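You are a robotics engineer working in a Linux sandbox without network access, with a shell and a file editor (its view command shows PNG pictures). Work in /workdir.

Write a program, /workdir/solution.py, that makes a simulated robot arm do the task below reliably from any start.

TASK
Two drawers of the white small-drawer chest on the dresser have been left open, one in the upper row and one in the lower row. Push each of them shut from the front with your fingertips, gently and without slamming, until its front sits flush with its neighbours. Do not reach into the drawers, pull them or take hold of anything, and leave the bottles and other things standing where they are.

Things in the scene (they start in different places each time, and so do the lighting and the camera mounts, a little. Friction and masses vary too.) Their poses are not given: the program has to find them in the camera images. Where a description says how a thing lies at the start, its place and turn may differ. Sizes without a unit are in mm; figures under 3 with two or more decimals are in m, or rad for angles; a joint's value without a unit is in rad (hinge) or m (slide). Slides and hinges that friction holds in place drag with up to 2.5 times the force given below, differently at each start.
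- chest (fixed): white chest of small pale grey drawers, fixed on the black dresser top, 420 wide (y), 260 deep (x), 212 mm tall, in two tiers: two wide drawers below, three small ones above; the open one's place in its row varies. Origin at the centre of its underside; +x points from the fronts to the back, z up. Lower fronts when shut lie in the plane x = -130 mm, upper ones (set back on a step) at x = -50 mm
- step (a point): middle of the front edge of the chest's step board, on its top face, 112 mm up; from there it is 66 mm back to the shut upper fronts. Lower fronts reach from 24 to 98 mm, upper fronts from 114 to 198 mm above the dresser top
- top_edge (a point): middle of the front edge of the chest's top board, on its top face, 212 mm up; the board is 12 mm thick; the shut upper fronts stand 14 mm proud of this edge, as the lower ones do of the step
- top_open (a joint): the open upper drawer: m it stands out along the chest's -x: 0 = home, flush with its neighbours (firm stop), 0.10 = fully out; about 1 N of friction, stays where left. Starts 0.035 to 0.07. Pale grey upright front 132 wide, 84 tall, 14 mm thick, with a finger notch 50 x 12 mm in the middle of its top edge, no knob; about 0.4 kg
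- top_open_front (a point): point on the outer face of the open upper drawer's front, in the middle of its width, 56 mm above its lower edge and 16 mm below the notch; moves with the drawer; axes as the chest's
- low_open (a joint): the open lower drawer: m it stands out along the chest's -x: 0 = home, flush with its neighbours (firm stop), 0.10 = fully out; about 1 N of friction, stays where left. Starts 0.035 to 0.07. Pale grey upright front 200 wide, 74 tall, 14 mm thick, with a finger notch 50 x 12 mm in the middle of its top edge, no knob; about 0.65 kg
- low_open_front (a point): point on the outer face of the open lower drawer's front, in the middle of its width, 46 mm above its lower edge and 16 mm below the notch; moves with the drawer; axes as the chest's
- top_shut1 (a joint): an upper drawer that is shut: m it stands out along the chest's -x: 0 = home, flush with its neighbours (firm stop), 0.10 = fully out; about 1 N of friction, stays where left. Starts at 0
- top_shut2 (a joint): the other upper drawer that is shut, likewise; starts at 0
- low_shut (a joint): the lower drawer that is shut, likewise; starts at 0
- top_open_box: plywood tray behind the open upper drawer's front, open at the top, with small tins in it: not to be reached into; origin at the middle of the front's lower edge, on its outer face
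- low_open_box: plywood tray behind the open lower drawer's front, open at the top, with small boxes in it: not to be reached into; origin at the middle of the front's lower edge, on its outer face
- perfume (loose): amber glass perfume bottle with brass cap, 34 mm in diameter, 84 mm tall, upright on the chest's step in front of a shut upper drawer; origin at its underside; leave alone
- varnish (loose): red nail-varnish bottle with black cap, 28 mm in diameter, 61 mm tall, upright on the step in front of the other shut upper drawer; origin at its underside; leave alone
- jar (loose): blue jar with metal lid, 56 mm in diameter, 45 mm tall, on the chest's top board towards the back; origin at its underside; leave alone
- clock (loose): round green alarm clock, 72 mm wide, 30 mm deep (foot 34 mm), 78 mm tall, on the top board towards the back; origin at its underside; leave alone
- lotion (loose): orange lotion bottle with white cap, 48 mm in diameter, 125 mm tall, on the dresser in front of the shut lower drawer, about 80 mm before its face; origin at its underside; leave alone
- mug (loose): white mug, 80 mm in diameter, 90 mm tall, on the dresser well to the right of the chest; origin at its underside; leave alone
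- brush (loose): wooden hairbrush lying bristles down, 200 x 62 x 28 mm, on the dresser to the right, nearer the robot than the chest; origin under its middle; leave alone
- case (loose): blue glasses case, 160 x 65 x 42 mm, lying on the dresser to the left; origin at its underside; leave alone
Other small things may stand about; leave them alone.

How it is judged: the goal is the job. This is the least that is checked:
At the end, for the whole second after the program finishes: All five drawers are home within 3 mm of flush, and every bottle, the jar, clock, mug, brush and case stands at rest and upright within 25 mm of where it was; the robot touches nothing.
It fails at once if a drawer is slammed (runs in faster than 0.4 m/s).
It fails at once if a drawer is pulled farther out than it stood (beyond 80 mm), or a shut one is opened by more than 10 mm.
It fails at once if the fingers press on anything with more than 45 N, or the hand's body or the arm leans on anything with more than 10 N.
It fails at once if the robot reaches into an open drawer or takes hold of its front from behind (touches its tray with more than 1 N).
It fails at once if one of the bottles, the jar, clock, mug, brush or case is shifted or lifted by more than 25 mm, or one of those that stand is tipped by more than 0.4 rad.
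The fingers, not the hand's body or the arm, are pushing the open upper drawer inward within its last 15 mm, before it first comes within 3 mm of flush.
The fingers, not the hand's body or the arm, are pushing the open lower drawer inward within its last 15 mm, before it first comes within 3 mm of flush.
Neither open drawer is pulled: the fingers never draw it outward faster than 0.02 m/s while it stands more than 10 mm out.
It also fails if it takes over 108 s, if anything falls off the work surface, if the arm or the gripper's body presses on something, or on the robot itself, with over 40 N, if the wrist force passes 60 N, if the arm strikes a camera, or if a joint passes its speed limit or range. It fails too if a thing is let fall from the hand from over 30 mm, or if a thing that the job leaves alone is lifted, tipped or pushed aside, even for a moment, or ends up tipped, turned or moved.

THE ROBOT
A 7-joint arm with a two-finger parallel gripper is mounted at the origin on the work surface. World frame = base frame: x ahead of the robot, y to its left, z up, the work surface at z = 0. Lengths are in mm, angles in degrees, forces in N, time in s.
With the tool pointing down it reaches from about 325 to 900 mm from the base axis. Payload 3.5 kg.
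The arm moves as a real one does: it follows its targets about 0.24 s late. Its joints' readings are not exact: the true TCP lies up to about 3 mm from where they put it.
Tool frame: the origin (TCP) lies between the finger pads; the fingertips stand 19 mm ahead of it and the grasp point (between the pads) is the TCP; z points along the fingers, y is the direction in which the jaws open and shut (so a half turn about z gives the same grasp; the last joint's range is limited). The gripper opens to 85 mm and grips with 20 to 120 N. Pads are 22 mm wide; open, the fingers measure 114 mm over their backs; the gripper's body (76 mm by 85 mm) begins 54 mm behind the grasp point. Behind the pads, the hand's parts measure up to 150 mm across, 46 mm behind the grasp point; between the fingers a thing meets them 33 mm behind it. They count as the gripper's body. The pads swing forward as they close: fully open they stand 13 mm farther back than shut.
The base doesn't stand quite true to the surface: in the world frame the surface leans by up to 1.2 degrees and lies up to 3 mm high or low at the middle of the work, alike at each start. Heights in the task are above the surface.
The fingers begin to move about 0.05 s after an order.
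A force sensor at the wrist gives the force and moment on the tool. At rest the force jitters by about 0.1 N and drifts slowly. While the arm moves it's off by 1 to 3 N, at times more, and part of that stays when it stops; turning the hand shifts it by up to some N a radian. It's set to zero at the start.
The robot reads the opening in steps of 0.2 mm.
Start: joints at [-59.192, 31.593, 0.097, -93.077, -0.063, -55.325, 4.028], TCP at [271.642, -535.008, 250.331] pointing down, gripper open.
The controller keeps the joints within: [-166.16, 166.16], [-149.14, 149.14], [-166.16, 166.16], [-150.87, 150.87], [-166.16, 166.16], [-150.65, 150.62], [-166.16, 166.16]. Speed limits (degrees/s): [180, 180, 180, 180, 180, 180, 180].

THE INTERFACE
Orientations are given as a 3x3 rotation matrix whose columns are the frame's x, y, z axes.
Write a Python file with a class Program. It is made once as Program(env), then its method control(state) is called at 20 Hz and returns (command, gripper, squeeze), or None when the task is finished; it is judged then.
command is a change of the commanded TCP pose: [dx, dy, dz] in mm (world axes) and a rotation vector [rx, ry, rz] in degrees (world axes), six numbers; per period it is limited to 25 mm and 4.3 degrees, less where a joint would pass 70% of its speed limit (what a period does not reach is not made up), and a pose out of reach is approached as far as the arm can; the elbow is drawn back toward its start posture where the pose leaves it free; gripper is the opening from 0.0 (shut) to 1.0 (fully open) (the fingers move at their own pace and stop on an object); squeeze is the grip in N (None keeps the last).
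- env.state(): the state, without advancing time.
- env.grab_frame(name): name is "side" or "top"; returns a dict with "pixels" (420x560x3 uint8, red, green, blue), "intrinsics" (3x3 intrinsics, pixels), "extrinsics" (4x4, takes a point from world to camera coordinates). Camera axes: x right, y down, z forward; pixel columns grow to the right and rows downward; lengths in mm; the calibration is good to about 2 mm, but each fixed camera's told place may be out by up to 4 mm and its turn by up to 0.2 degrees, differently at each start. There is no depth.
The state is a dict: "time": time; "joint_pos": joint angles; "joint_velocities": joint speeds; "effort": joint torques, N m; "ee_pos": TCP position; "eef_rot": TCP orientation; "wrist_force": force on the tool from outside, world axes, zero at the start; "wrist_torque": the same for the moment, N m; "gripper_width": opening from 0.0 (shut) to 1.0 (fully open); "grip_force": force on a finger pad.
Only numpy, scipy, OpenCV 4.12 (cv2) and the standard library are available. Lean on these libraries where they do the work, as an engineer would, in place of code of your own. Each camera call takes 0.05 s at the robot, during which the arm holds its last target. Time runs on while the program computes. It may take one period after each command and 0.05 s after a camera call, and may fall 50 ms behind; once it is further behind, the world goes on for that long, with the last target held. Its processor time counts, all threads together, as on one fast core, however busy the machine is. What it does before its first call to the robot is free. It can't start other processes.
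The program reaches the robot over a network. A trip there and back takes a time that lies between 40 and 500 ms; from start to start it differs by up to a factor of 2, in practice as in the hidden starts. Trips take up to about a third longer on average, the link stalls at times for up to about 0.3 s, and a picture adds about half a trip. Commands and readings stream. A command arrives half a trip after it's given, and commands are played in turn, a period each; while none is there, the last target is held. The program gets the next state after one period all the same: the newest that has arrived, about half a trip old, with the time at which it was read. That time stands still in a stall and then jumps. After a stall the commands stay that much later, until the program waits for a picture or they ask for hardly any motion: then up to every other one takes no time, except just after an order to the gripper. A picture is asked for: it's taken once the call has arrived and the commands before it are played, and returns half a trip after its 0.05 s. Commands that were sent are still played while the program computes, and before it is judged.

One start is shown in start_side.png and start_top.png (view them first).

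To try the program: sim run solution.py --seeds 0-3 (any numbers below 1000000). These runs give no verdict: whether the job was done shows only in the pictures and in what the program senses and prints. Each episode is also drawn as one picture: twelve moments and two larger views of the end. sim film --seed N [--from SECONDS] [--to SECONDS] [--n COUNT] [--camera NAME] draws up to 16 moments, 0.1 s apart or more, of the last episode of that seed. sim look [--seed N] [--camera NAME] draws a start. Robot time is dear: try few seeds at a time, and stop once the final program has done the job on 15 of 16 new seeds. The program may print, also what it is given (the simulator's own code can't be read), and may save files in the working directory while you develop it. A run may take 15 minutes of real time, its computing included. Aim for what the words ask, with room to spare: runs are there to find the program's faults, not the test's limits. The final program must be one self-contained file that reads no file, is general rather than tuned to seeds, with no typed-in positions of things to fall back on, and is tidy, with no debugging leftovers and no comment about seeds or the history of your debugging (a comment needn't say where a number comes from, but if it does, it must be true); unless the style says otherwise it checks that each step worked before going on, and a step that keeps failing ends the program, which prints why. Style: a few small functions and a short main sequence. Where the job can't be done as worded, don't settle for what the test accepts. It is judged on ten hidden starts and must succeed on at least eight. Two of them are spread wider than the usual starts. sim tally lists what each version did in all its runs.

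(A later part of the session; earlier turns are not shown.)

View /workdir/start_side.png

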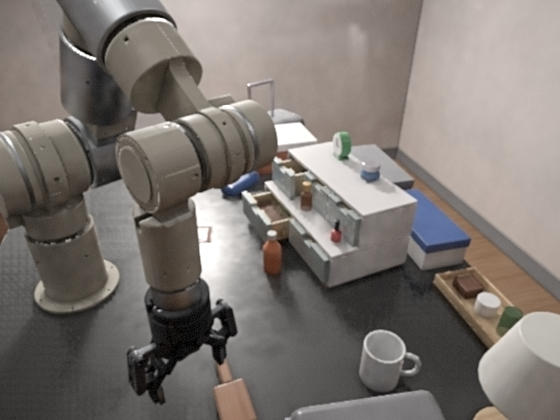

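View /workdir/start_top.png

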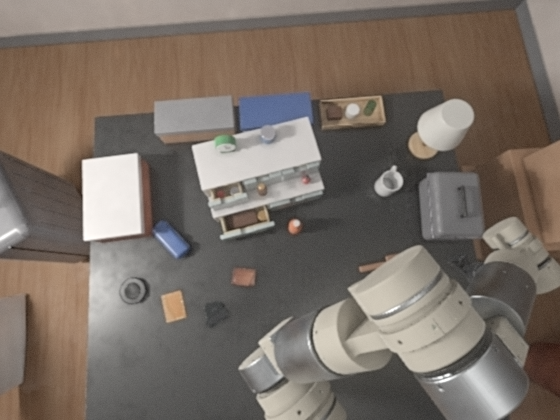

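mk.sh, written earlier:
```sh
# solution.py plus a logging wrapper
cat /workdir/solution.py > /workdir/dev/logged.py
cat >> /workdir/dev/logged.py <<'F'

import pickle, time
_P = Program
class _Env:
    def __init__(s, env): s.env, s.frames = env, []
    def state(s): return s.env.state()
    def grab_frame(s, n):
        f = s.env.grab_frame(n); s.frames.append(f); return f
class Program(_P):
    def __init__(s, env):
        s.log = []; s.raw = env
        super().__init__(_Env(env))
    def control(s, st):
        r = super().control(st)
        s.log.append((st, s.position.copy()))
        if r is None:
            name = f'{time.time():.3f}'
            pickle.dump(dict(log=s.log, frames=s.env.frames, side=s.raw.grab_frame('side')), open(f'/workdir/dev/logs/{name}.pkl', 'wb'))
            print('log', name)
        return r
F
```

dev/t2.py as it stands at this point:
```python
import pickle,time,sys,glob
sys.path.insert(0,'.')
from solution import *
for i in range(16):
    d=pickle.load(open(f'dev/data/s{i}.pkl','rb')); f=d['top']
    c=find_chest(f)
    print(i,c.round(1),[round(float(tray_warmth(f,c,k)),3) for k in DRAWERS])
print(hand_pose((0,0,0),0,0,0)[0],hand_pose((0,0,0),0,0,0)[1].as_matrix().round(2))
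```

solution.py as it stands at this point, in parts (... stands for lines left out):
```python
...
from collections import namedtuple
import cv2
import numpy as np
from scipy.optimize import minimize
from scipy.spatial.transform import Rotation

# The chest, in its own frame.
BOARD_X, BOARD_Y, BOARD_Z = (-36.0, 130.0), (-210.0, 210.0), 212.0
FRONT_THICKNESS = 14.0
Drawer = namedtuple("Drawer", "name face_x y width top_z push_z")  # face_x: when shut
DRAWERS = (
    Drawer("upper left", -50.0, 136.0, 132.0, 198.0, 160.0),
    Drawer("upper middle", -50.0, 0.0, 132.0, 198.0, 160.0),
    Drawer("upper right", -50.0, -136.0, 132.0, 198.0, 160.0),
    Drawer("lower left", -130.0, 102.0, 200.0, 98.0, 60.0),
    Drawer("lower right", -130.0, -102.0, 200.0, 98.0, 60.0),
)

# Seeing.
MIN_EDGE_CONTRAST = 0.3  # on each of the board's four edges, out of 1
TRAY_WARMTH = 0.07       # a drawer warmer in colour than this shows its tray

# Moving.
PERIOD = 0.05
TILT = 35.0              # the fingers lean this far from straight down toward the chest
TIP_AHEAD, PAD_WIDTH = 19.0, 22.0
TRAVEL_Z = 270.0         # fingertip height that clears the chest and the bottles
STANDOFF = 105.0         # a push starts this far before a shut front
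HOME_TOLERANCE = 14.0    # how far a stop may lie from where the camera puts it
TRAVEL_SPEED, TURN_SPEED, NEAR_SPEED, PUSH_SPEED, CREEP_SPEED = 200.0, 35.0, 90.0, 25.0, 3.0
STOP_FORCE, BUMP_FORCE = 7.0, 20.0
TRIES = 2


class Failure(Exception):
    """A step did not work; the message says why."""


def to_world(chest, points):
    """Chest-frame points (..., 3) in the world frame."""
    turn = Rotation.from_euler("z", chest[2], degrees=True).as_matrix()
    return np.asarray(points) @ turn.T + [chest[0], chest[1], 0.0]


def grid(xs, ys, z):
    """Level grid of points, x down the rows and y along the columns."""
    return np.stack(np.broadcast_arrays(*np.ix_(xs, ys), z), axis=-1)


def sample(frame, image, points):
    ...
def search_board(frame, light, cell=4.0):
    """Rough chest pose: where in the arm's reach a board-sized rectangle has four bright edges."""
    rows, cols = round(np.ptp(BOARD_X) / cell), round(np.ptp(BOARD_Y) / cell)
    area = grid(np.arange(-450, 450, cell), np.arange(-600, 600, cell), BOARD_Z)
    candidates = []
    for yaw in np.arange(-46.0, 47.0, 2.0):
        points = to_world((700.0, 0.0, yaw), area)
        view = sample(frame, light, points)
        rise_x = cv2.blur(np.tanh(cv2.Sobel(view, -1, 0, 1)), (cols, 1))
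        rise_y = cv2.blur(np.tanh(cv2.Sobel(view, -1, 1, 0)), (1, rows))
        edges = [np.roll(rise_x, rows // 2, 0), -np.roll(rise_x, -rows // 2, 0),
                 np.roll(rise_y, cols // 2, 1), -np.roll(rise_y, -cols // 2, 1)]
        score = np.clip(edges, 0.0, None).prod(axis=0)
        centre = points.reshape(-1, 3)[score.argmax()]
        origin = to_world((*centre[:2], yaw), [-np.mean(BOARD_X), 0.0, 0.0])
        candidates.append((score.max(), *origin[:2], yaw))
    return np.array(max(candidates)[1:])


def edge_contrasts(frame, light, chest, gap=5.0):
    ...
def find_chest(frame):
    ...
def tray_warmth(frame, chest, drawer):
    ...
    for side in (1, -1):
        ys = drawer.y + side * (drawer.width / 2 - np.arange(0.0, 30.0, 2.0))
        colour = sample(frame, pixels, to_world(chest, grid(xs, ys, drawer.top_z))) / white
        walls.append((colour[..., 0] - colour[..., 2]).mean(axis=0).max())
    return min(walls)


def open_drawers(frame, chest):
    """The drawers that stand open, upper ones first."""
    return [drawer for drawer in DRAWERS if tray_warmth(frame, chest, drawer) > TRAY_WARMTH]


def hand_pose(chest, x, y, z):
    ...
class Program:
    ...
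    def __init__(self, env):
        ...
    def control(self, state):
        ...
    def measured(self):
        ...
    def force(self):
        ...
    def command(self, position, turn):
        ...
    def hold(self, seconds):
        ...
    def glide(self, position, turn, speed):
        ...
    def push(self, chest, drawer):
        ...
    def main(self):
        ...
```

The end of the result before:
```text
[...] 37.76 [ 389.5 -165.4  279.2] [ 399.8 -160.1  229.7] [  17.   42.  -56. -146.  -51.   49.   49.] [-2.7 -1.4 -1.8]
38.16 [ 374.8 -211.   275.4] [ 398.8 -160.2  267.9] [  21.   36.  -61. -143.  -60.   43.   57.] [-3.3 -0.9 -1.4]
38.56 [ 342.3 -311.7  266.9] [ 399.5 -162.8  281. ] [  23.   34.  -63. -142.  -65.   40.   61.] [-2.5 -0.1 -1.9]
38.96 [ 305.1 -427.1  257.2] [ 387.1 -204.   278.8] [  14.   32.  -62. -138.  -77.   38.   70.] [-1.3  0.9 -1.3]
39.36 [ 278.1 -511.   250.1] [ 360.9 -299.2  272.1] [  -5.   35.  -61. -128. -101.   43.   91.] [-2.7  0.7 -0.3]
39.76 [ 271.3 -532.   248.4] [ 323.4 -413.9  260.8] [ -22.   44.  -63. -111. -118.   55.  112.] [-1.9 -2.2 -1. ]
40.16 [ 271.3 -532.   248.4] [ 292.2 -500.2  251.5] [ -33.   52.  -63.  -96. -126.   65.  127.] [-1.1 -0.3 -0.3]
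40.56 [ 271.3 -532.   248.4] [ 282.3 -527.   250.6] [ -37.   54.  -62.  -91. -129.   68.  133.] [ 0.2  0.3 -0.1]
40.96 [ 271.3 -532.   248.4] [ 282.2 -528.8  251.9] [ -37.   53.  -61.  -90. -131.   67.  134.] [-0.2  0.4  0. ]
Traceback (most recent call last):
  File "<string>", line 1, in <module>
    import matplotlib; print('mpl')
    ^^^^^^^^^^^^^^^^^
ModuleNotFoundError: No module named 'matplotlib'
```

```bash
cd /workdir; cat > dev/kin.py <<'E'
import pickle,glob,numpy as np
from scipy.spatial.transform import Rotation as R
from scipy.optimize import least_squares
np.set_printoptions(suppress=True,linewidth=200,precision=2)
d=pickle.load(open(sorted(glob.glob('dev/logs/*'))[0],'rb'))
L=[s for s,p in d['log'][::5]]
Q=np.radians([s['joint_pos'] for s in L]);P=np.array([s['ee_pos'] for s in L]);Rm=R.from_matrix([s['eef_rot'] for s in L])
import itertools
best=[]
for sg in itertools.product((1,-1),repeat=7):
    r=R.identity(len(Q))
    for j in range(7): r=r*R.from_euler('zy'[j%2],sg[j]*Q[:,j])
    t=r.inv()*Rm; best.append(((t*t[0].inv()).magnitude().mean(),sg,t[0].as_rotvec()))
e,sg,t=min(best,key=lambda b:b[0]);print(e,sg,t)
r=R.identity(len(Q));A=[np.tile(np.eye(3),(len(Q),1,1))]
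for j in range(7): r=r*R.from_euler('zy'[j%2],sg[j]*Q[:,j]);A.append(r.as_matrix())
A=np.concatenate(A,2).reshape(-1,24)
x=np.linalg.lstsq(A,P.ravel(),rcond=1e-6)[0];print(x.reshape(8,3),np.abs(A@x-P.ravel()).max())
E
python3 dev/kin.py
```

```text
2.980463404562155e-16 (1, 1, 1, -1, 1, -1, 1) [ 0.   -0.    3.14]
[[ -0.    -0.   171.96]
 [ -0.    58.63 171.96]
 [  0.    58.62 263.26]
 [ -0.   -47.14 263.26]
 [ -0.   -47.14 196.06]
 [  0.   -32.17 196.07]
 [ -0.   -32.16 159.46]
 [  0.     0.   159.46]] 1.1368683772161603e-12
```

```bash
cd /workdir; python3 - <<'E'
s=open('solution.py').read()
a=s.index('Drawer = namedtuple'); b=s.index('class Failure')
s=s[:a]+'''Drawer = namedtuple("Drawer", "name face_x y width top_z push_z")  # face_x: when shut
UPPER_ROW = (Drawer("upper left", -50.0, 136.0, 132.0, 198.0, 168.0),
             Drawer("upper middle", -50.0, 0.0, 132.0, 198.0, 168.0),
             Drawer("upper right", -50.0, -136.0, 132.0, 198.0, 168.0))
LOWER_ROW = (Drawer("lower left", -130.0, 102.0, 200.0, 98.0, 68.0),
             Drawer("lower right", -130.0, -102.0, 200.0, 98.0, 68.0))

# Seeing.
MIN_EDGE_CONTRAST = 0.3  # on each of the top board's four edges, out of 1
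TRAY_WARMTH = 0.035      # a drawer warmer in colour than this shows its tray

# The hand.
FINGERTIP = np.array([11.0, 0.0, 19.0])  # leading edge of the shut pads, tool frame
HAND_LENGTH = 338.0      # wrist to fingertips
MIN_WRIST_RADIUS = 320.0  # nearer the base than this the elbow closes in on its limit
MAX_LEAN = 25.0          # from straight down; keeps the hand's body back from the chest
SQUEEZE = 20.0

# Moving; speeds are per second.
PERIOD = 0.05
TRAVEL_Z = 245.0         # fingertip height that clears the chest and the bottles
TRAVEL_SPEED, NEAR_SPEED, TURN_SPEED = 180.0, 70.0, 25.0
ARRIVED = 5.0
BUMP_FORCE = 15.0
TRIES = 2

# Pushing.
STANDOFF = 100.0         # a push starts this far before a shut front
HOME_TOLERANCE = 12.0    # how far a stop may lie from where the camera puts it
PUSH_SPEED, CREEP_SPEEDS = 25.0, (0.4, 3.0)
CREEP_LEAD = 1.3         # target ahead of the readings: bounds the force however slow the link
STOP_FORCE = 7.5


'''+s[b:]
a=s.index('def open_drawers')
s=s[:a]+'''def is_open(frame, chest, drawer):
    return tray_warmth(frame, chest, drawer) > TRAY_WARMTH


def hand_pose(chest, x, y, z, max_lean=MAX_LEAN):
    """TCP pose with the fingertips at a chest-frame point, leaning in as far as the elbow allows."""
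    tip = to_world(chest, [x, y, z])
    room = np.clip((np.hypot(*tip[:2]) - MIN_WRIST_RADIUS) / HAND_LENGTH, 0.0, 1.0)
    lean = min(np.degrees(np.arcsin(room)), max_lean)
    turn = Rotation.from_euler("xyz", [180.0, -lean, chest[2]], degrees=True)
    return tip - turn.apply(FINGERTIP), turn


class Program:
    """Runs main() as a generator: each yield is one period's command."""

    def __init__(self, env):
        self.env = env
        self.state = env.state()
        self.position, self.turn = self.measured()  # the commanded pose
        self.steps = self.main()

    def control(self, state):
        self.state = state
        try:
            return next(self.steps), 0.0, SQUEEZE
        except StopIteration:
            print("Done: both drawers were pushed to their stops and look shut.")
        except Failure as failure:
            print(f"Gave up: {failure}.")
        return None

    def measured(self):
        return np.array(self.state["ee_pos"]), Rotation.from_matrix(self.state["eef_rot"])

    def command(self, position, turn):
        """The change that takes the commanded pose to the given one."""
        change = np.r_[position - self.position, (turn * self.turn.inv()).as_rotvec(degrees=True)]
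        self.position, self.turn = position, turn
        return change

    def hold(self, seconds):
        """Keep still until readings that much newer have arrived."""
        until = self.state["time"] + seconds
        while self.state["time"] < until:
            yield np.zeros(6)

    def glide(self, position, turn, speed):
        """Command a straight move that starts and ends softly."""
        origin, attitude = self.position, self.turn
        swing = (turn * attitude.inv()).as_rotvec()
        seconds = max(np.linalg.norm(position - origin) / speed,
                      np.degrees(np.linalg.norm(swing)) / TURN_SPEED)
        for phase in np.linspace(0.0, np.pi, int(seconds / PERIOD) + 2)[1:]:
            share = (1.0 - np.cos(phase)) / 2
            yield self.command(origin + share * (position - origin),
                               Rotation.from_rotvec(share * swing) * attitude)

    def settle(self):
        """Wait for the arm to come to rest, then take its readings as the commanded pose."""
        for _ in range(12):
            before = self.measured()[0]
            yield from self.hold(0.19)
            now = self.measured()[0]
            if np.linalg.norm(now - before) < 0.2 and np.linalg.norm(now - self.position) < ARRIVED:
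                break
        self.position, self.turn = self.measured()

    def move(self, position, turn, speed):
        """Move through free space and check that the hand got there."""
        for _ in range(TRIES):
            for change in self.glide(position, turn, speed):
                if np.linalg.norm(self.state["wrist_force"]) > BUMP_FORCE:
                    raise Failure("the hand met something on its way")
                yield change
            yield from self.settle()
            if np.linalg.norm(self.position - position) < ARRIVED:
                return
        raise Failure(f"the hand cannot reach {position.round()}")

    def push(self, chest, drawer):
        """Push inward, creeping over the last stretch. True if a firm stop is felt at home."""
        inward = to_world((0.0, 0.0, chest[2]), [1.0, 0.0, 0.0])
        home = to_world(chest, [drawer.face_x, drawer.y, drawer.push_z])
        rest = np.array(self.state["wrist_force"])

        def depth():
            position, turn = self.measured()
            return (position + turn.apply(FINGERTIP) - home) @ inward

        def resisted():
            return (rest - self.state["wrist_force"]) @ inward > STOP_FORCE

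        target = depth()
        while target < HOME_TOLERANCE + CREEP_LEAD:
            if resisted():
                yield from self.hold(0.4)  # the force reading is only sure at rest
                if resisted():
                    return abs(depth()) < HOME_TOLERANCE
            if target < -HOME_TOLERANCE:
                target = min(target + PUSH_SPEED * PERIOD, -HOME_TOLERANCE)
            else:
                target += PERIOD * np.clip((depth() + CREEP_LEAD - target) / PERIOD, *CREEP_SPEEDS)
            yield self.command(*hand_pose(chest, drawer.face_x + target, drawer.y, drawer.push_z))
        return False

    def shut(self, chest, drawer):
        """Come down before a drawer, push it and withdraw. True if it was felt to go home."""
        x = drawer.face_x - STANDOFF
        above = hand_pose(chest, x, drawer.y, TRAVEL_Z, max_lean=0.0)
        before = hand_pose(chest, x, drawer.y, drawer.push_z)
        yield from self.move(*above, TRAVEL_SPEED)
        yield from self.move(*before, NEAR_SPEED)
        at_home = yield from self.push(chest, drawer)
        yield from self.glide(*before, NEAR_SPEED)
        yield from self.glide(*above, NEAR_SPEED)
        return at_home

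    def survey(self):
        """The chest's pose and the open drawer of each row, the upper one first."""
        for _ in range(TRIES + 1):
            frame = self.env.grab_frame("top")
            chest = find_chest(frame)
            if chest is not None:
                rows = [[drawer for drawer in row if is_open(frame, chest, drawer)]
                        for row in (UPPER_ROW, LOWER_ROW)]
                if all(len(row) == 1 for row in rows):
                    return chest, [row[0] for row in rows]
        raise Failure("no chest with one open drawer in each row can be seen")

    def main(self):
        out_of_view = self.measured()
        chest, drawers = self.survey()
        for _ in range(TRIES):
            at_home = {}
            for drawer in drawers:
                at_home[drawer] = yield from self.shut(chest, drawer)
            yield from self.move(*out_of_view, TRAVEL_SPEED)
            frame = self.env.grab_frame("top")
            drawers = [d for d in drawers if not at_home[d] or is_open(frame, chest, d)]
            if not drawers:
                return
        raise Failure("not confirmed shut: " + ", ".join(drawer.name for drawer in drawers))
'''
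open('solution.py','w').write(s)
E
cat > dev/rep.py <<'E'
import pickle,glob,sys,numpy as np
sys.path.insert(0,'/workdir')
from solution import *
np.set_printoptions(suppress=True,linewidth=200,precision=1)
T=[]
for fn in sorted(glob.glob('/workdir/dev/logs/*'))[-int(sys.argv[1]):]:
    d=pickle.load(open(fn,'rb')); c=find_chest(d['frames'][0]); S=[s for s,p in d['log']]
    Q=np.array([s['joint_pos'] for s in S]); F=np.array([s['wrist_force'] for s in S]); t=np.array([s['time'] for s in S])
    Rc=Rotation.from_euler('z',c[2],degrees=True).as_matrix()
    tip=(np.array([s['ee_pos']+s['eef_rot']@FINGERTIP for s in S])-[c[0],c[1],0])@Rc
    lean=np.degrees(np.arccos([-s['eef_rot'][2,2] for s in S]))
    print(fn[-12:-4],c,'T',round(t[-1],1),'q4min',Q[:,3].min().round(),'|q3|',abs(Q[:,2]).max().round(),'|q5|',abs(Q[:,4]).max().round(),'q2min',Q[:,1].min().round(),'endq',Q[-1].round())
    for nm,z,x in (('up',168,-50),('low',68,-130)):
        m=np.where((abs(tip[:,2]-z)<5)&((tip[:,0]>-140) if nm=='up' else True))[0]
        if len(m)==0: continue
        i=m[tip[m,0].argmax()]
        sl=m[(tip[m,0]>tip[i,0]-25)&(tip[m,0]<tip[i,0]-1)&(m<i)]
        cr=m[(tip[m,0]>x-11.5)&(tip[m,0]<tip[i,0]-.5)&(m<i)]
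        print('   ',nm,'stop err',round(tip[i,0]-x,1),'yz',tip[i,1:],'lean',lean[i].round(),'peak',np.linalg.norm(F[m],axis=1).max().round(1),'rest',(F[m[0]]@Rc)[0].round(1),'slide',(F[sl]@Rc)[:,0].min().round(1),'creep s',round(np.ptp(t[cr]),1) if len(cr) else 0)
    print('    warm0',[round(float(tray_warmth(d['frames'][0],c,k)),3) for k in UPPER_ROW+LOWER_ROW],'end',[round(float(tray_warmth(d['frames'][-1],c,k)),3) for k in UPPER_ROW+LOWER_ROW])
    if len(sys.argv)>2:
        for k in range(0,len(S),10): print(round(t[k],2),tip[k],lean[k].round(),Q[k].round(),F[k]@Rc)
    g=to_world(c,grid(np.arange(150,-300,-1.5),np.arange(380,-380,-1.5),120.))
    a=[sample(f,f['pixels'],g)[...,::-1] for f in (d['frames'][0],d['frames'][-1])]
    f=d['side'];P=f['intrinsics']@f['extrinsics'][:3];u=P@np.r_[to_world(c,[-60,0,100]),1];u=u[:2]/u[2]
    T.append(np.hstack(a+[cv2.resize(cv2.getRectSubPix(f['pixels'],(200,150),tuple(u)),(400,300),interpolation=cv2.INTER_CUBIC)[...,::-1]]))
cv2.imwrite('/tmp/e.png',np.vstack(T))
E
sh dev/mk.sh; sim run dev/logged.py --seeds 10; python3 dev/rep.py 1 v
```

```text
seed 10: ran (52.23 s, 0.17 s of it while the program computed)
  peaks (forces smoothed over 0.04 s; joint_speed as a share of its limit): {'wrist_N': 15.74, 'joint_speed': 0.29}
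  printed:
    Done: both drawers were pushed to their stops and look shut.
    log 1799221748.315
seed 10 drawn, picture: /workdir/pics/film_18_10.png
1 run
1748.315 [586.5  90.   -2.6] T 49.7 q4min -138.0 |q3| 26.0 |q5| 20.0 q2min 12.0 endq [-52.  35. -11. -90.   7. -56.  -2.]
    up stop err 2.4 yz [-136.   167.6] lean 25.0 peak 10.9 rest -0.2 slide -2.1 creep s 6.2
    low stop err 0.8 yz [102.2  68.1] lean 25.0 peak 15.4 rest 0.5 slide -2.4 creep s 5.5
    warm0 [-0.01, -0.015, 0.112, 0.117, -0.004] end [-0.013, -0.019, -0.019, -0.015, -0.016]
0.0 [-280.7 -645.3  229.3] 0.0 [-59.  32.   0. -93.   0. -55.   4.] [0. 0. 0.]
1.04 [-280.6 -645.3  229.4] 0.0 [-59.  32.   0. -93.   0. -55.   4.] [ 0.3 -0.  -0. ]
1.54 [-272.2 -616.5  232.5] 0.0 [-57.  29.   0. -97.  -0. -54.   3.] [-0.2 -0.5 -1.8]
2.04 [-246.4 -524.2  236.3] 0.0 [ -49.   24.    1. -106.   -0.  -50.    0.] [-0.5  1.  -0.9]
2.54 [-212.  -394.4  241. ] 0.0 [ -37.   17.    3. -116.   -1.  -47.   -0.] [ 0.7 -1.9  2. ]
3.04 [-179.2 -264.4  245.3] 1.0 [ -22.   13.    6. -121.   -2.  -46.    3.] [ 0.4 -0.4 -1.5]
3.54 [-157.2 -171.3  247.9] 1.0 [ -11.   12.    8. -122.   -2.  -46.    5.] [ 0.4  0.2 -1.1]
4.04 [-149.7 -140.6  247. ] 0.0 [  -6.   13.    7. -121.   -2.  -46.    5.] [ 0.7 -0.9 -0.4]
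4.54 [-149.4 -139.1  247. ] 0.0 [  -3.   14.    4. -120.   -1.  -46.    4.] [ 0.5 -1.4 -0.2]
5.03 [-149.4 -139.   247. ] 0.0 [  -1.   14.    2. -119.   -1.  -46.    4.] [ 0.1 -1.4 -0.2]
5.54 [-148.4 -138.2  229.9] 5.0 [   1.   14.   -1. -123.   -0.  -38.    3.] [ 0.4 -1.2 -0.6]
6.04 [-149.  -135.7  183.7] 15.0 [   5.   17.   -5. -134.    2.  -14.    1.] [0.7 0.7 0.8]
6.54 [-149.4 -135.8  168.8] 19.0 [   5.   19.   -5. -138.    5.   -4.   -2.] [ 0.6 -0.8  0.2]
7.04 [-149.8 -136.   168.1] 19.0 [   6.   19.   -5. -138.    7.   -4.   -3.] [ 0.8 -0.9 -0.2]
7.54 [-150. -136.  168.] 19.0 [   6.   19.   -6. -138.    9.   -4.   -5.] [ 0.7 -0.9 -0.1]
8.04 [-143.1 -135.9  168.2] 21.0 [   6.   19.   -5. -137.   10.   -3.   -7.] [ 0.4 -1.7 -0.4]
8.54 [-131.1 -136.   168. ] 23.0 [   4.   20.   -4. -138.   12.    0.   -8.] [ 0.3 -1.3 -0.6]
9.04 [-119.8 -136.1  167.5] 25.0 [   3.   20.   -2. -138.   13.    3.   -9.] [ 0.4 -1.1 -0.4]
9.54 [-106.4 -135.7  167.7] 25.0 [   3.   21.   -2. -136.   13.    3.  -10.] [-1.8 -0.4 -0.7]
10.04 [ -93.8 -135.9  167.9] 25.0 [   3.   22.   -3. -135.   13.    2.  -10.] [-2.1  0.9 -1.4]
10.54 [ -81.2 -136.   167.9] 25.0 [   3.   23.   -3. -133.   14.    1.  -10.] [-1.2  0.2 -1. ]
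11.04 [ -68.7 -136.   168. ] 25.0 [   3.   24.   -4. -131.   14.   -0.  -10.] [-2.1  0.3 -0.3]
11.54 [ -62.3 -136.1  168. ] 25.0 [   4.   24.   -4. -130.   14.   -1.  -11.] [-1.2  0.3  0.3]
12.04 [ -61.4 -136.   168. ] 25.0 [   4.   24.   -4. -130.   14.   -1.  -11.] [-1.  -0.1 -0. ]
12.54 [ -60.4 -136.   168. ] 25.0 [   4.   24.   -4. -130.   14.   -1.  -11.] [-1.3 -0.8  0.2]
13.04 [ -59.3 -136.   168. ] 25.0 [   4.   24.   -4. -129.   15.   -1.  -11.] [-1.2 -0.8  0.2]
13.54 [ -58.2 -136.   168. ] 25.0 [   4.   24.   -4. -129.   15.   -2.  -12.] [-1.  -0.9  0.6]
14.04 [ -57.2 -136.   168. ] 25.0 [   4.   24.   -4. -129.   15.   -2.  -12.] [-1.2 -1.   0.6]
14.54 [ -56.1 -136.   168. ] 25.0 [   4.   25.   -4. -129.   15.   -2.  -12.] [-1.4 -0.8  0.8]
15.04 [ -55. -136.  168.] 25.0 [   4.   25.   -4. -129.   15.   -2.  -12.] [-1.1 -0.5  0.4]
15.54 [ -53.9 -136.   168. ] 25.0 [   4.   25.   -4. -129.   15.   -2.  -12.] [-1.2 -0.6  0.6]
16.04 [ -52.9 -136.   168. ] 25.0 [   4.   25.   -4. -128.   15.   -2.  -12.] [-1.2 -0.8  0.9]
16.54 [ -51.8 -136.   168. ] 25.0 [   4.   25.   -4. -128.   15.   -2.  -12.] [-1.3 -0.2  1.1]
17.04 [ -50.7 -136.   168. ] 25.0 [   4.   25.   -4. -128.   15.   -2.  -12.] [-1.2 -0.4  1.2]
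17.54 [ -49.7 -136.   167.9] 25.0 [   4.   25.   -4. -128.   15.   -2.  -12.] [-1.4 -0.3  0.9]
18.04 [ -48.7 -136.   168. ] 25.0 [   4.   25.   -4. -128.   15.   -2.  -12.] [-1.3 -0.6  0.9]
18.54 [ -47.8 -136.   167.9] 25.0 [   4.   25.   -4. -128.   15.   -2.  -12.] [-2.2 -0.3  1.7]
19.04 [ -47.7 -136.   167.6] 25.0 [   4.   25.   -4. -127.   15.   -3.  -12.] [-6.2  0.1  5.1]
19.54 [ -47.6 -136.1  167.6] 25.0 [   4.   25.   -4. -127.   15.   -3.  -12.] [-7.6  0.4  7.1]
20.04 [ -47.6 -136.   167.6] 25.0 [   4.   25.   -4. -127.   15.   -3.  -12.] [-8.   0.4  7.3]
20.54 [ -60.6 -136.1  168. ] 24.0 [   4.   24.   -5. -129.   15.   -3.  -12.] [ 0.8 -1.   0.2]
21.04 [-108.7 -136.   168.3] 22.0 [   6.   22.   -6. -133.   16.   -4.  -13.] [ 1.1 -0.9  0.1]
21.54 [-145.6 -136.   168.1] 20.0 [   7.   20.   -7. -136.   16.   -5.  -13.] [ 1.3 -0.8 -0.8]
22.04 [-150.6 -135.2  183.2] 15.0 [  11.   19.  -12. -131.   13.  -16.  -10.] [ 0.1 -1.4 -0.4]
22.54 [-150.  -135.3  227.5] 4.0 [  12.   19.  -15. -119.    7.  -39.   -4.] [ 1.1 -1.9 -1.6]
23.04 [-153.2 -125.9  244.2] 0.0 [  13.   18.  -13. -116.    6.  -47.   -1.] [ 1.1 -1.9  1.2]
23.54 [-185.3  -28.7  245.3] 0.0 [  26.   16.  -12. -119.    4.  -46.   14.] [ 0.9 -1.6  1.2]
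24.04 [-222.7   80.1  245.4] 0.0 [  40.   15.   -9. -119.    3.  -46.   32.] [ 0.8 -1.9 -0.5]
24.54 [-229.9  101.4  244.9] 0.0 [  43.   16.   -8. -119.    3.  -46.   35.] [ 0.5 -1.2  0.1]
25.04 [-230.  102.  245.] 0.0 [  43.   16.   -9. -118.    3.  -46.   35.] [ 0.3 -1.3  0.5]
25.54 [-229.7  102.3  244.6] 0.0 [  43.   16.   -9. -118.    3.  -46.   35.] [ 1.1 -1.1 -0.3]
26.04 [-229.9  102.2  225. ] 2.0 [  45.   17.  -10. -121.    3.  -41.   36.] [0.3 0.6 0.7]
26.54 [-229.5  102.6  181.9] 6.0 [  49.   21.  -12. -126.    1.  -28.   39.] [ 1.8 -1.6 -0. ]
27.04 [-229.4  103.5  129.4] 10.0 [  54.   29.  -16. -132.    1.  -13.   42.] [ 0.5 -2.3  0.4]
27.54 [-229.7  104.    86.2] 14.0 [  58.   37.  -17. -135.    5.    0.   42.] [ 0.7 -1.5  0.9]
28.04 [-229.5  101.8   69.4] 16.0 [  59.   40.  -17. -136.    9.    6.   40.] [ 0.4 -1.3 -0.3]
28.54 [-230.   102.4   68.2] 16.0 [  59.   41.  -17. -136.   10.    6.   39.] [ 0.9 -0.7  0.1]
29.04 [-230.1  102.    67.9] 16.0 [  58.   41.  -17. -136.   12.    6.   37.] [ 0.5 -1.  -0.3]
29.54 [-228.4  102.8   68.2] 16.0 [  58.   41.  -17. -135.   13.    6.   36.] [ 0.1 -1.  -0.3]
30.04 [-216.4  102.2   68.1] 18.0 [  59.   42.  -18. -135.   14.    8.   35.] [-0.1 -1.5  0.9]
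30.54 [-203.8  102.2   68.2] 20.0 [  59.   43.  -19. -135.   15.   10.   34.] [ 1.2 -0.2 -1. ]
31.04 [-191.3  102.2   68.2] 22.0 [  59.   44.  -19. -134.   16.   12.   33.] [ 1.  -0.9 -0.4]
31.54 [-179.2  102.2   68.1] 24.0 [  59.   45.  -20. -134.   18.   14.   32.] [-2.5 -1.5  1.1]
32.04 [-166.4  102.3   68.2] 25.0 [  58.   46.  -20. -133.   18.   14.   31.] [-1.2 -0.2 -3.3]
32.54 [-153.4  102.1   68.5] 25.0 [  57.   46.  -20. -131.   17.   13.   30.] [-2.4  0.1 -0.2]
33.04 [-142.8  102.1   68.3] 25.0 [  55.   46.  -20. -130.   17.   12.   29.] [-1.9  0.3  1.3]
33.54 [-142.   101.9   67.9] 25.0 [  55.   46.  -20. -130.   17.   12.   28.] [-2.4 -1.   1.8]
34.04 [-141.1  101.9   68. ] 25.0 [  55.   46.  -20. -130.   18.   12.   28.] [-1.8 -1.6 -1. ]
34.54 [-140.3  102.    68.2] 25.0 [  55.   45.  -20. -130.   18.   12.   27.] [-1.7 -2.3 -2. ]
35.04 [-139.5  102.    68.2] 25.0 [  55.   45.  -20. -130.   18.   12.   27.] [-1.7 -2.6 -1.8]
35.54 [-138.4  102.1   68.3] 25.0 [  55.   45.  -20. -130.   19.   12.   27.] [-1.9 -2.8 -1.4]
36.04 [-137.4  102.1   68.3] 25.0 [  54.   45.  -20. -129.   19.   12.   27.] [-1.6 -3.1 -1.2]
36.54 [-136.5  102.1   68.3] 25.0 [  54.   45.  -19. -129.   19.   12.   26.] [-1.9 -3.5 -0.5]
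37.04 [-135.3  102.1   68.3] 25.0 [  54.   45.  -19. -129.   19.   12.   26.] [-1.5 -3.7 -0.3]
37.54 [-134.1  102.2   68.3] 25.0 [  54.   45.  -19. -129.   19.   11.   26.] [-1.6 -3.4 -0.2]
38.04 [-133.   102.2   68.3] 25.0 [  54.   45.  -19. -129.   19.   11.   26.] [-2.2 -3.2 -0.9]
38.54 [-131.8  102.3   68.3] 25.0 [  54.   45.  -19. -129.   19.   11.   26.] [-2.  -3.1 -1.1]
39.04 [-130.7  102.3   68.3] 25.0 [  54.   45.  -19. -129.   19.   11.   26.] [-1.8 -2.8 -1.5]
39.54 [-129.5  102.3   68.3] 25.0 [  54.   45.  -19. -128.   19.   11.   26.] [-2.  -2.2 -0.5]
40.04 [-129.2  102.2   68.2] 25.0 [  53.   45.  -19. -128.   19.   11.   26.] [-8.8 -0.4  7. ]
40.54 [-129.2  102.2   68.1] 25.0 [  53.   45.  -19. -128.   19.   11.   25.] [-10.9  -0.1  10.1]
41.04 [-131.5  103.    68.4] 25.0 [  54.   45.  -19. -128.   19.   11.   25.] [ 0.2 -0.5 -0.6]
41.54 [-175.5  102.5   68.4] 21.0 [  55.   43.  -18. -131.   19.    8.   26.] [-0.4 -1.5 -0.3]
42.04 [-220.5  102.4   68.4] 17.0 [  57.   41.  -17. -134.   20.    5.   28.] [ 0.7 -1.3  0.2]
42.54 [-230.6  101.9   72.5] 16.0 [  58.   39.  -17. -134.   19.    3.   29.] [ 0.3 -1.5  0.4]
43.04 [-230.2  102.2  102.1] 13.0 [  58.   35.  -19. -131.   17.   -6.   29.] [ 0.9 -1.   0.4]
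43.54 [-230.9  102.6  150.4] 9.0 [  57.   28.  -21. -127.   12.  -20.   30.] [-0.2 -0.5  0.6]
44.04 [-230.8  101.1  201.4] 4.0 [  54.   23.  -21. -121.    9.  -35.   31.] [-1.3 -0.5 -0.2]
44.54 [-230.5  101.5  236.3] 1.0 [  52.   19.  -19. -117.    8.  -44.   31.] [ 0.4 -1.2 -0.1]
45.04 [-229.7   98.9  245.1] 0.0 [  50.   18.  -18. -116.    7.  -46.   31.] [ 0.6 -0.7 -0.1]
45.54 [-232.4   57.   244.4] 0.0 [  46.   16.  -18. -119.    7.  -45.   30.] [ 0.8 -1.1  0.3]
46.04 [-237.   -31.4  242.8] 0.0 [  38.   14.  -22. -123.    8.  -44.   25.] [ 0.7 -0.8  0.9]
46.54 [-245.1 -152.8  240.4] 0.0 [  21.   14.  -25. -124.    9.  -43.   13.] [ 0.6 -1.   0.9]
47.04 [-254.4 -291.5  237.5] 0.0 [  -2.   18.  -26. -120.   11.  -44.   -1.] [ 3.1 -1.2 -1.8]
47.54 [-264.8 -426.9  234.1] 0.0 [ -24.   25.  -24. -111.   13.  -47.   -9.] [ 0.9 -0.7  0.5]
48.04 [-273.8 -540.3  230.6] 0.0 [ -38.   31.  -20. -100.   13.  -52.   -9.] [-0.7 -0.8 -1.2]
48.54 [-278.8 -616.1  229.3] 0.0 [-47.  35. -16. -92.  11. -55.  -6.] [ 0.4 -0.2  1.2]
49.04 [-280.5 -643.4  229. ] 0.0 [-51.  36. -13. -89.   9. -57.  -4.] [0.2 0.3 0.2]
49.54 [-280.6 -645.   229.6] 0.0 [-52.  35. -11. -90.   8. -56.  -3.] [-0.2 -0.3  0.2]
```

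View /workdir/pics/film_18_10.png

```bash
cd /workdir; sim film --seed 10 --from 17 --to 41 --n 4 --camera side
```

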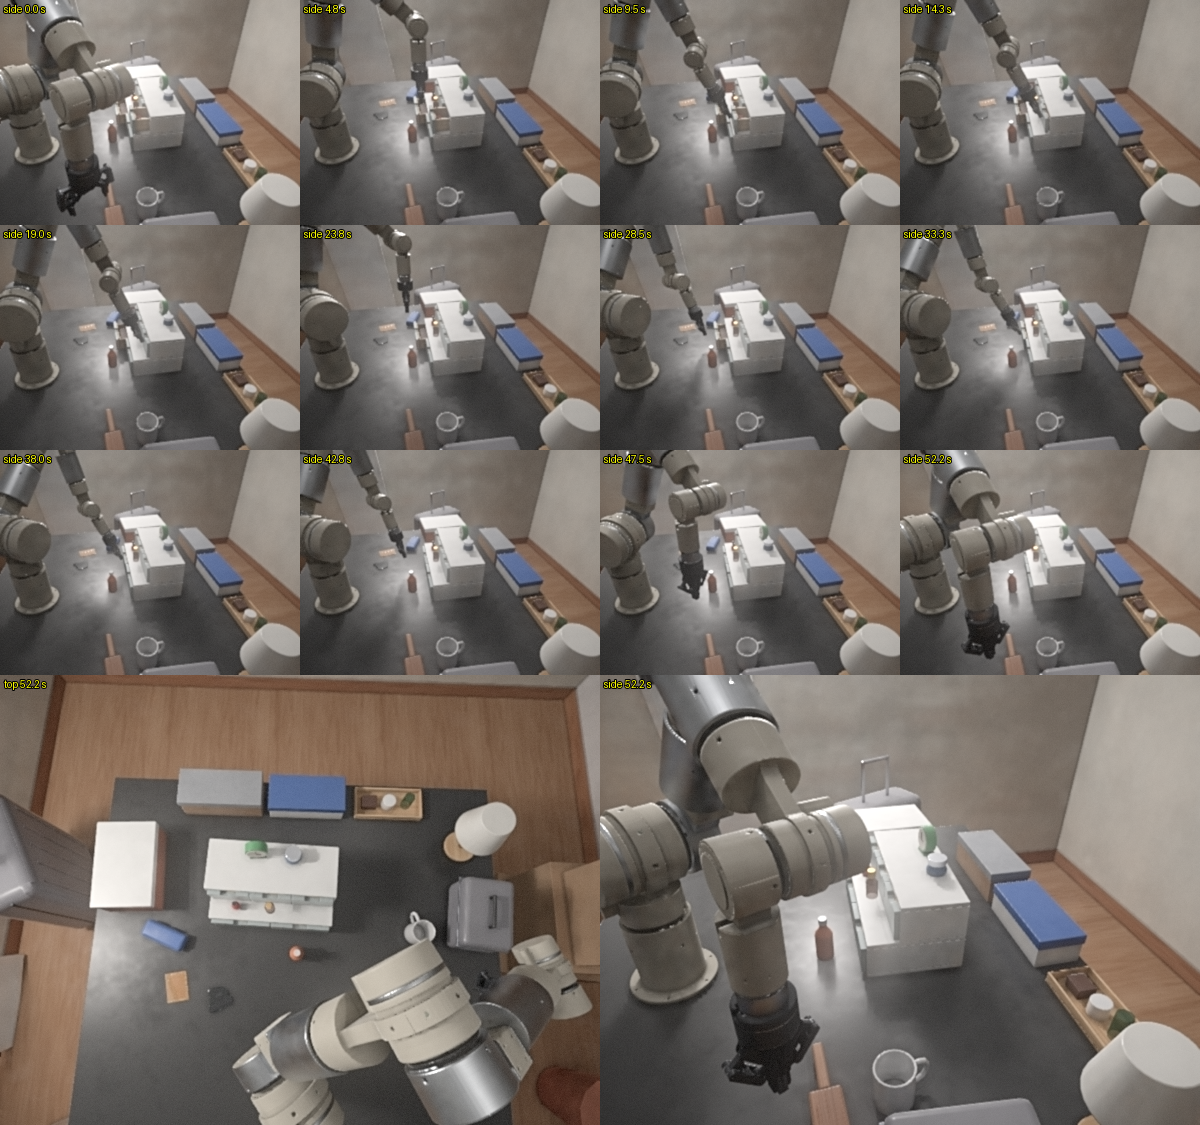

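```text
picture: /workdir/pics/part_0_10.png
```

```bash
cd /workdir; python3 - <<'E'
s=open('solution.py').read()
s=s.replace('''TRIES = 2
''','''TRIES = 2
LATEST_START = 65.0      # a drawer begun later might not be finished in the time allowed
''')
s=s.replace('''        x = drawer.face_x - STANDOFF
''','''        if self.state["time"] > LATEST_START:
            raise Failure(f"no time is left for the {drawer.name} drawer")
        x = drawer.face_x - STANDOFF
''')
open('solution.py','w').write(s)
E
sh dev/mk.sh; sim run dev/logged.py --seeds 7-8;  sim run dev/logged.py --seeds 14-15; python3 dev/rep.py 4
```

View /tmp/e.png

```text
seed 7: ran (56.84 s, 0.18 s of it while the program computed)
  peaks (forces smoothed over 0.04 s; joint_speed as a share of its limit): {'wrist_N': 13.53, 'joint_speed': 0.35}
  printed:
    Done: both drawers were pushed to their stops and look shut.
    log 1799221828.198
seed 8: ran (54.07 s, 0.17 s of it while the program computed)
  peaks (forces smoothed over 0.04 s; joint_speed as a share of its limit): {'wrist_N': 11.58, 'joint_speed': 0.28}
  printed:
    Done: both drawers were pushed to their stops and look shut.
    log 1799221825.248
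seed 7 drawn, picture: /workdir/pics/film_20_7.png
seed 8 drawn, picture: /workdir/pics/film_20_8.png
2 run
seed 14: ran (60.37 s, 0.15 s of it while the program computed)
  peaks (forces smoothed over 0.04 s; joint_speed as a share of its limit): {'wrist_N': 13.74, 'joint_speed': 0.35}
  printed:
    Done: both drawers were pushed to their stops and look shut.
    log 1799221893.533
seed 15: ran (58.51 s, 0.19 s of it while the program computed)
  peaks (forces smoothed over 0.04 s; joint_speed as a share of its limit): {'wrist_N': 13.69, 'joint_speed': 0.31}
  printed:
    Done: both drawers were pushed to their stops and look shut.
    log 1799221891.020
seed 14 drawn, picture: /workdir/pics/film_22_14.png
seed 15 drawn, picture: /workdir/pics/film_22_15.png
2 run
1825.248 [677.9 -58.    5.5] T 51.5 q4min -144.0 |q3| 19.0 |q5| 26.0 q2min 17.0 endq [-52.  35. -11. -90.   7. -56.  -2.]
    up stop err 3.2 yz [-135.9  167.8] lean 25.0 peak 8.2 rest 2.7 slide 0.3 creep s 6.8
    low stop err 2.3 yz [101.9  67.6] lean 25.0 peak 10.1 rest 2.6 slide 0.7 creep s 6.6
    warm0 [-0.035, -0.031, 0.149, 0.108, -0.024] end [-0.035, -0.034, -0.034, -0.03, -0.022]
1828.198 [680.8  68.6 -13.8] T 54.3 q4min -131.0 |q3| 28.0 |q5| 14.0 q2min 17.0 endq [-54.  34.  -8. -91.   6. -56.  -1.]
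    up stop err 3.6 yz [-135.7  167.6] lean 25.0 peak 13.0 rest -1.5 slide -4.6 creep s 7.5
    low stop err 4.4 yz [102.   67.7] lean 25.0 peak 15.0 rest -1.2 slide -4.3 creep s 8.1
    warm0 [-0.035, -0.034, 0.124, 0.147, -0.019] end [-0.033, -0.036, -0.031, -0.037, -0.03]
1891.020 [676.1 -50.2  -4.2] T 55.3 q4min -139.0 |q3| 20.0 |q5| 20.0 q2min 19.0 endq [-53.  35. -10. -90.   7. -56.  -2.]
    up stop err 2.9 yz [-136.   167.9] lean 25.0 peak 14.4 rest -1.2 slide -4.4 creep s 8.2
    low stop err 2.4 yz [102.   67.8] lean 25.0 peak 14.5 rest -1.1 slide -3.9 creep s 7.2
    warm0 [-0.008, -0.005, 0.096, 0.086, 0.0] end [-0.01, -0.011, -0.011, -0.001, -0.003]
1893.533 [ 631.9 -121.6  -17.6] T 57.2 q4min -136.0 |q3| 21.0 |q5| 21.0 q2min 18.0 endq [-53.  34.  -9. -90.   6. -56.  -1.]
    up stop err 4.6 yz [  0.2 167.6] lean 25.0 peak 13.8 rest 0.6 slide -1.5 creep s 9.2
    low stop err 5.0 yz [102.   67.8] lean 25.0 peak 12.8 rest 0.2 slide -2.1 creep s 9.4
    warm0 [-0.012, 0.086, -0.011, 0.11, -0.007] end [-0.022, -0.021, -0.017, -0.015, -0.013]
```

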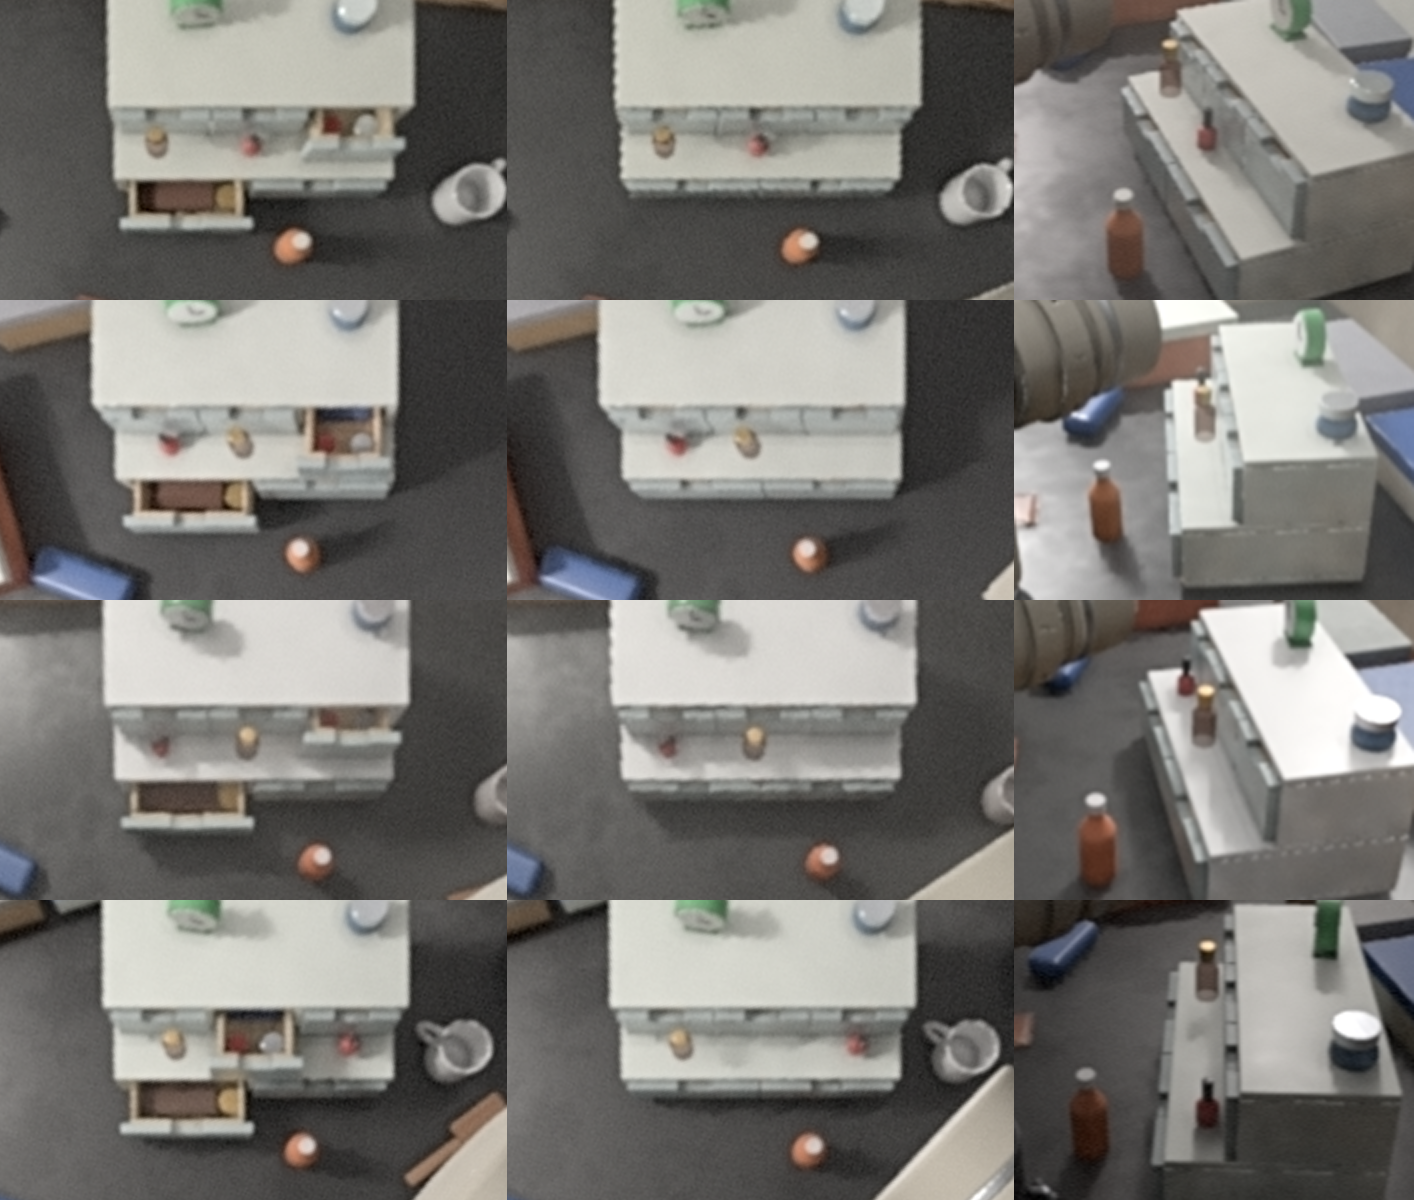

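```bash
cd /workdir; python3 - <<'E'
s=open('solution.py').read()
s=s.replace('''HOME_TOLERANCE = 12.0    # how far''','''CREEP_FROM = 10.0        # and slows to a creep this far before it
HOME_TOLERANCE = 15.0    # how far''')
s=s.replace('''            if target < -HOME_TOLERANCE:
                target = min(target + PUSH_SPEED * PERIOD, -HOME_TOLERANCE)
''','''            if target < -CREEP_FROM:
                target = min(target + PUSH_SPEED * PERIOD, -CREEP_FROM)
''')
s=s.replace('''# Seeing.
''','''# Seeing.
SEARCH_CENTRE, SEARCH_HALF_SIZE = (650.0, 0.0), (450.0, 600.0)  # the dresser before the robot
''')
s=s.replace("area = grid(np.arange(-450, 450, cell), np.arange(-600, 600, cell), BOARD_Z)","area = grid(*(np.arange(-half, half, cell) for half in SEARCH_HALF_SIZE), BOARD_Z)")
s=s.replace("to_world((700.0, 0.0, yaw), area)","to_world((*SEARCH_CENTRE, yaw), area)")
s=s.replace("where in the arm's reach a board-sized rectangle has four bright edges","the board-sized rectangle whose four edges stand out best")
s=s.replace('''def is_open(frame, chest, drawer):
''','''def is_open(frame, chest, drawer):
    """Whether the drawer's tray shows in the picture."""
''')
open('solution.py','w').write(s)
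E
mkdir -p dev/looks; for s in $(seq 200 279); do p=$(sim look --seed $s --camera top | sed 's/picture: //'); mv $p dev/looks/$s.png; done
cat > dev/t3.py <<'E'
import pickle,sys,glob
sys.path.insert(0,'.')
from solution import *
np.set_printoptions(suppress=True,precision=2,linewidth=200)
F=[pickle.load(open(f'dev/data/s{i}.pkl','rb'))['top'] for i in range(16)]
for fn in sorted(glob.glob('dev/looks/*')):
    px=cv2.imread(fn)[...,::-1].copy()
    grey = cv2.cvtColor(px, cv2.COLOR_RGB2GRAY).astype(np.float32)
    light = np.log(cv2.GaussianBlur(grey, (0, 0), 0.7) + 10.0)
    f=dict(F[3],pixels=px); c=find_chest(f)
    if c is None: print(fn,'NONE'); continue
    w=np.array([tray_warmth(f,c,k) for k in UPPER_ROW+LOWER_ROW]); o=w>TRAY_WARMTH
    print(fn[-7:-4],c.round(),'edge',edge_contrasts(f,light,c).min().round(2),o.astype(int),'open min %.3f shut max %.3f'%(w[o].min(),w[~o].max()),'' if o[:3].sum()==1 and o[3:].sum()==1 else 'BAD')
E
python3 dev/t3.py
```

```text
200 [688. 151.   5.] edge 0.79 [1 0 0 0 1] open min 0.101 shut max -0.012 
201 [645. -50. -15.] edge 0.67 [0 0 1 0 1] open min 0.145 shut max -0.011 
202 [647. -89.   3.] edge 0.79 [0 1 0 1 0] open min 0.105 shut max -0.013 
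dev/looks/203.png NONE
204 [ 677. -137.  -11.] edge 0.67 [1 0 0 0 1] open min 0.112 shut max -0.024 
205 [696.  38. -18.] edge 0.65 [1 0 0 0 1] open min 0.124 shut max 0.001 
206 [613.  76.  20.] edge 0.84 [0 0 1 0 1] open min 0.102 shut max -0.007 
207 [ 687. -166.   -5.] edge 0.34 [0 1 0 1 0] open min 0.121 shut max -0.028 
dev/looks/208.png NONE
209 [625.  -0.  -4.] edge 0.59 [1 0 0 0 1] open min 0.079 shut max -0.004 
210 [593. -52. -17.] edge 0.58 [0 1 0 1 0] open min 0.118 shut max -0.020 
dev/looks/211.png NONE
dev/looks/212.png NONE
213 [655. -38.  16.] edge 0.8 [0 1 0 1 0] open min 0.062 shut max -0.002 
214 [692.  26.  -5.] edge 0.66 [0 1 0 1 0] open min 0.089 shut max -0.017 
215 [ 633. -161.  -17.] edge 0.82 [0 1 0 1 0] open min 0.126 shut max -0.005 
216 [657. -34. -20.] edge 0.76 [1 0 0 0 1] open min 0.091 shut max -0.002 
dev/looks/217.png NONE
218 [716. 121.  -3.] edge 0.45 [0 1 0 0 1] open min 0.124 shut max -0.012 
219 [709. -36.  -6.] edge 0.64 [0 0 1 1 0] open min 0.100 shut max -0.016 
220 [692. -21.   1.] edge 0.83 [0 1 0 0 1] open min 0.086 shut max 0.005 
221 [651.  37. -13.] edge 0.88 [1 0 0 1 0] open min 0.085 shut max 0.004 
222 [631.  13. -20.] edge 0.65 [1 0 0 0 1] open min 0.091 shut max -0.018 
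223 [ 672. -143.  -16.] edge 0.82 [1 0 0 0 1] open min 0.098 shut max -0.013 
224 [ 570. -148.  -26.] edge 0.74 [1 0 0 1 0] open min 0.098 shut max -0.002 
225 [630. -90. -34.] edge 0.77 [1 0 0 0 1] open min 0.108 shut max -0.024 
226 [ 702. -126.   -3.] edge 0.73 [0 1 0 0 1] open min 0.078 shut max 0.007 
dev/looks/227.png NONE
dev/looks/228.png NONE
229 [ 605. -134.   15.] edge 0.61 [0 1 0 1 0] open min 0.082 shut max -0.002 
230 [696.  96.   2.] edge 0.93 [1 0 0 0 1] open min 0.097 shut max 0.005 
231 [ 652. -128.  -22.] edge 0.53 [1 0 0 1 0] open min 0.115 shut max -0.014 
232 [711.  48.  -9.] edge 0.72 [1 0 0 0 1] open min 0.115 shut max -0.019 
233 [731. -86.  -1.] edge 0.66 [0 1 0 1 0] open min 0.119 shut max -0.007 
234 [663. -61.  -8.] edge 0.59 [0 0 1 1 0] open min 0.099 shut max -0.011 
235 [660.  28. -27.] edge 0.69 [0 1 0 1 0] open min 0.124 shut max -0.010 
236 [701. -12.  -1.] edge 0.49 [0 1 0 1 0] open min 0.088 shut max -0.009 
dev/looks/237.png NONE
dev/looks/238.png NONE
dev/looks/239.png NONE
240 [648.  66.  -1.] edge 0.8 [0 1 0 1 0] open min 0.104 shut max -0.008 
dev/looks/241.png NONE
242 [620. 121.   7.] edge 0.81 [1 0 0 0 1] open min 0.107 shut max -0.006 
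243 [718. -36. -19.] edge 0.63 [0 1 0 1 0] open min 0.098 shut max -0.014 
244 [694. -59. -16.] edge 0.52 [1 0 0 1 0] open min 0.120 shut max -0.014 
245 [613. -59.   2.] edge 0.76 [1 0 0 0 1] open min 0.079 shut max -0.020 
246 [674. -77.  -5.] edge 0.76 [0 1 0 1 0] open min 0.093 shut max -0.025 
247 [ 677. -117.  -16.] edge 0.63 [0 0 1 1 0] open min 0.118 shut max -0.024 
dev/looks/248.png NONE
249 [683.  57. -12.] edge 0.66 [1 0 0 0 1] open min 0.101 shut max -0.027 
dev/looks/250.png NONE
251 [ 623. -185.  -15.] edge 0.61 [0 1 0 0 1] open min 0.122 shut max -0.015 
252 [664. -11.   8.] edge 0.63 [0 0 1 1 0] open min 0.108 shut max -0.016 
253 [635.  -2.  14.] edge 0.72 [1 0 0 0 1] open min 0.127 shut max -0.014 
254 [720.  -8.  -5.] edge 0.57 [0 1 0 1 0] open min 0.093 shut max -0.014 
255 [715. -21. -21.] edge 0.7 [1 0 0 1 0] open min 0.116 shut max -0.005 
256 [608. 170.  22.] edge 0.9 [1 0 0 0 1] open min 0.097 shut max -0.006 
257 [693.  -4.  -5.] edge 0.77 [0 0 1 1 0] open min 0.126 shut max -0.008 
258 [703. -58. -14.] edge 0.68 [0 0 1 1 0] open min 0.118 shut max -0.006 
259 [690.  12.  -7.] edge 0.73 [1 0 0 1 0] open min 0.080 shut max -0.013 
260 [722.  60.  -0.] edge 0.74 [0 0 1 0 1] open min 0.097 shut max -0.006 
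261 [710.  44.   1.] edge 0.68 [1 0 0 0 1] open min 0.058 shut max 0.008 
262 [660.  -7.  -8.] edge 0.68 [1 0 0 0 1] open min 0.064 shut max -0.017 
263 [646. -72.   9.] edge 0.53 [1 0 0 0 1] open min 0.119 shut max -0.017 
264 [640.  90.  -0.] edge 0.59 [0 0 1 1 0] open min 0.100 shut max -0.010 
265 [609. -43.  -5.] edge 0.87 [0 1 0 1 0] open min 0.099 shut max -0.009 
266 [650. -44.   8.] edge 0.84 [1 0 0 0 1] open min 0.087 shut max -0.004 
267 [658.  81. -17.] edge 0.7 [0 0 1 1 0] open min 0.131 shut max -0.019 
268 [684. -69.   7.] edge 0.74 [0 0 1 1 0] open min 0.072 shut max -0.019 
269 [621. -16.  18.] edge 0.94 [1 0 0 0 1] open min 0.094 shut max -0.001 
270 [662.  66.  -1.] edge 0.58 [0 0 1 1 0] open min 0.094 shut max -0.006 
271 [725. -75.   2.] edge 0.36 [0 0 1 0 1] open min 0.109 shut max -0.019 
272 [666.  20.  15.] edge 0.85 [0 1 0 0 1] open min 0.106 shut max -0.003 
273 [644. -86.   0.] edge 0.74 [0 0 1 1 0] open min 0.091 shut max -0.013 
274 [ 637. -106.    8.] edge 0.65 [0 1 0 0 1] open min 0.058 shut max -0.006 
dev/looks/275.png NONE
276 [595.  73.  22.] edge 0.9 [0 1 0 0 1] open min 0.098 shut max -0.016 
277 [694. -15. -12.] edge 0.76 [1 0 0 1 0] open min 0.074 shut max -0.003 
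278 [651. -12.  -5.] edge 0.83 [1 0 0 1 0] open min 0.118 shut max -0.012 
279 [ 661. -134.  -14.] edge 0.54 [1 0 0 0 1] open min 0.113 shut max -0.027
```

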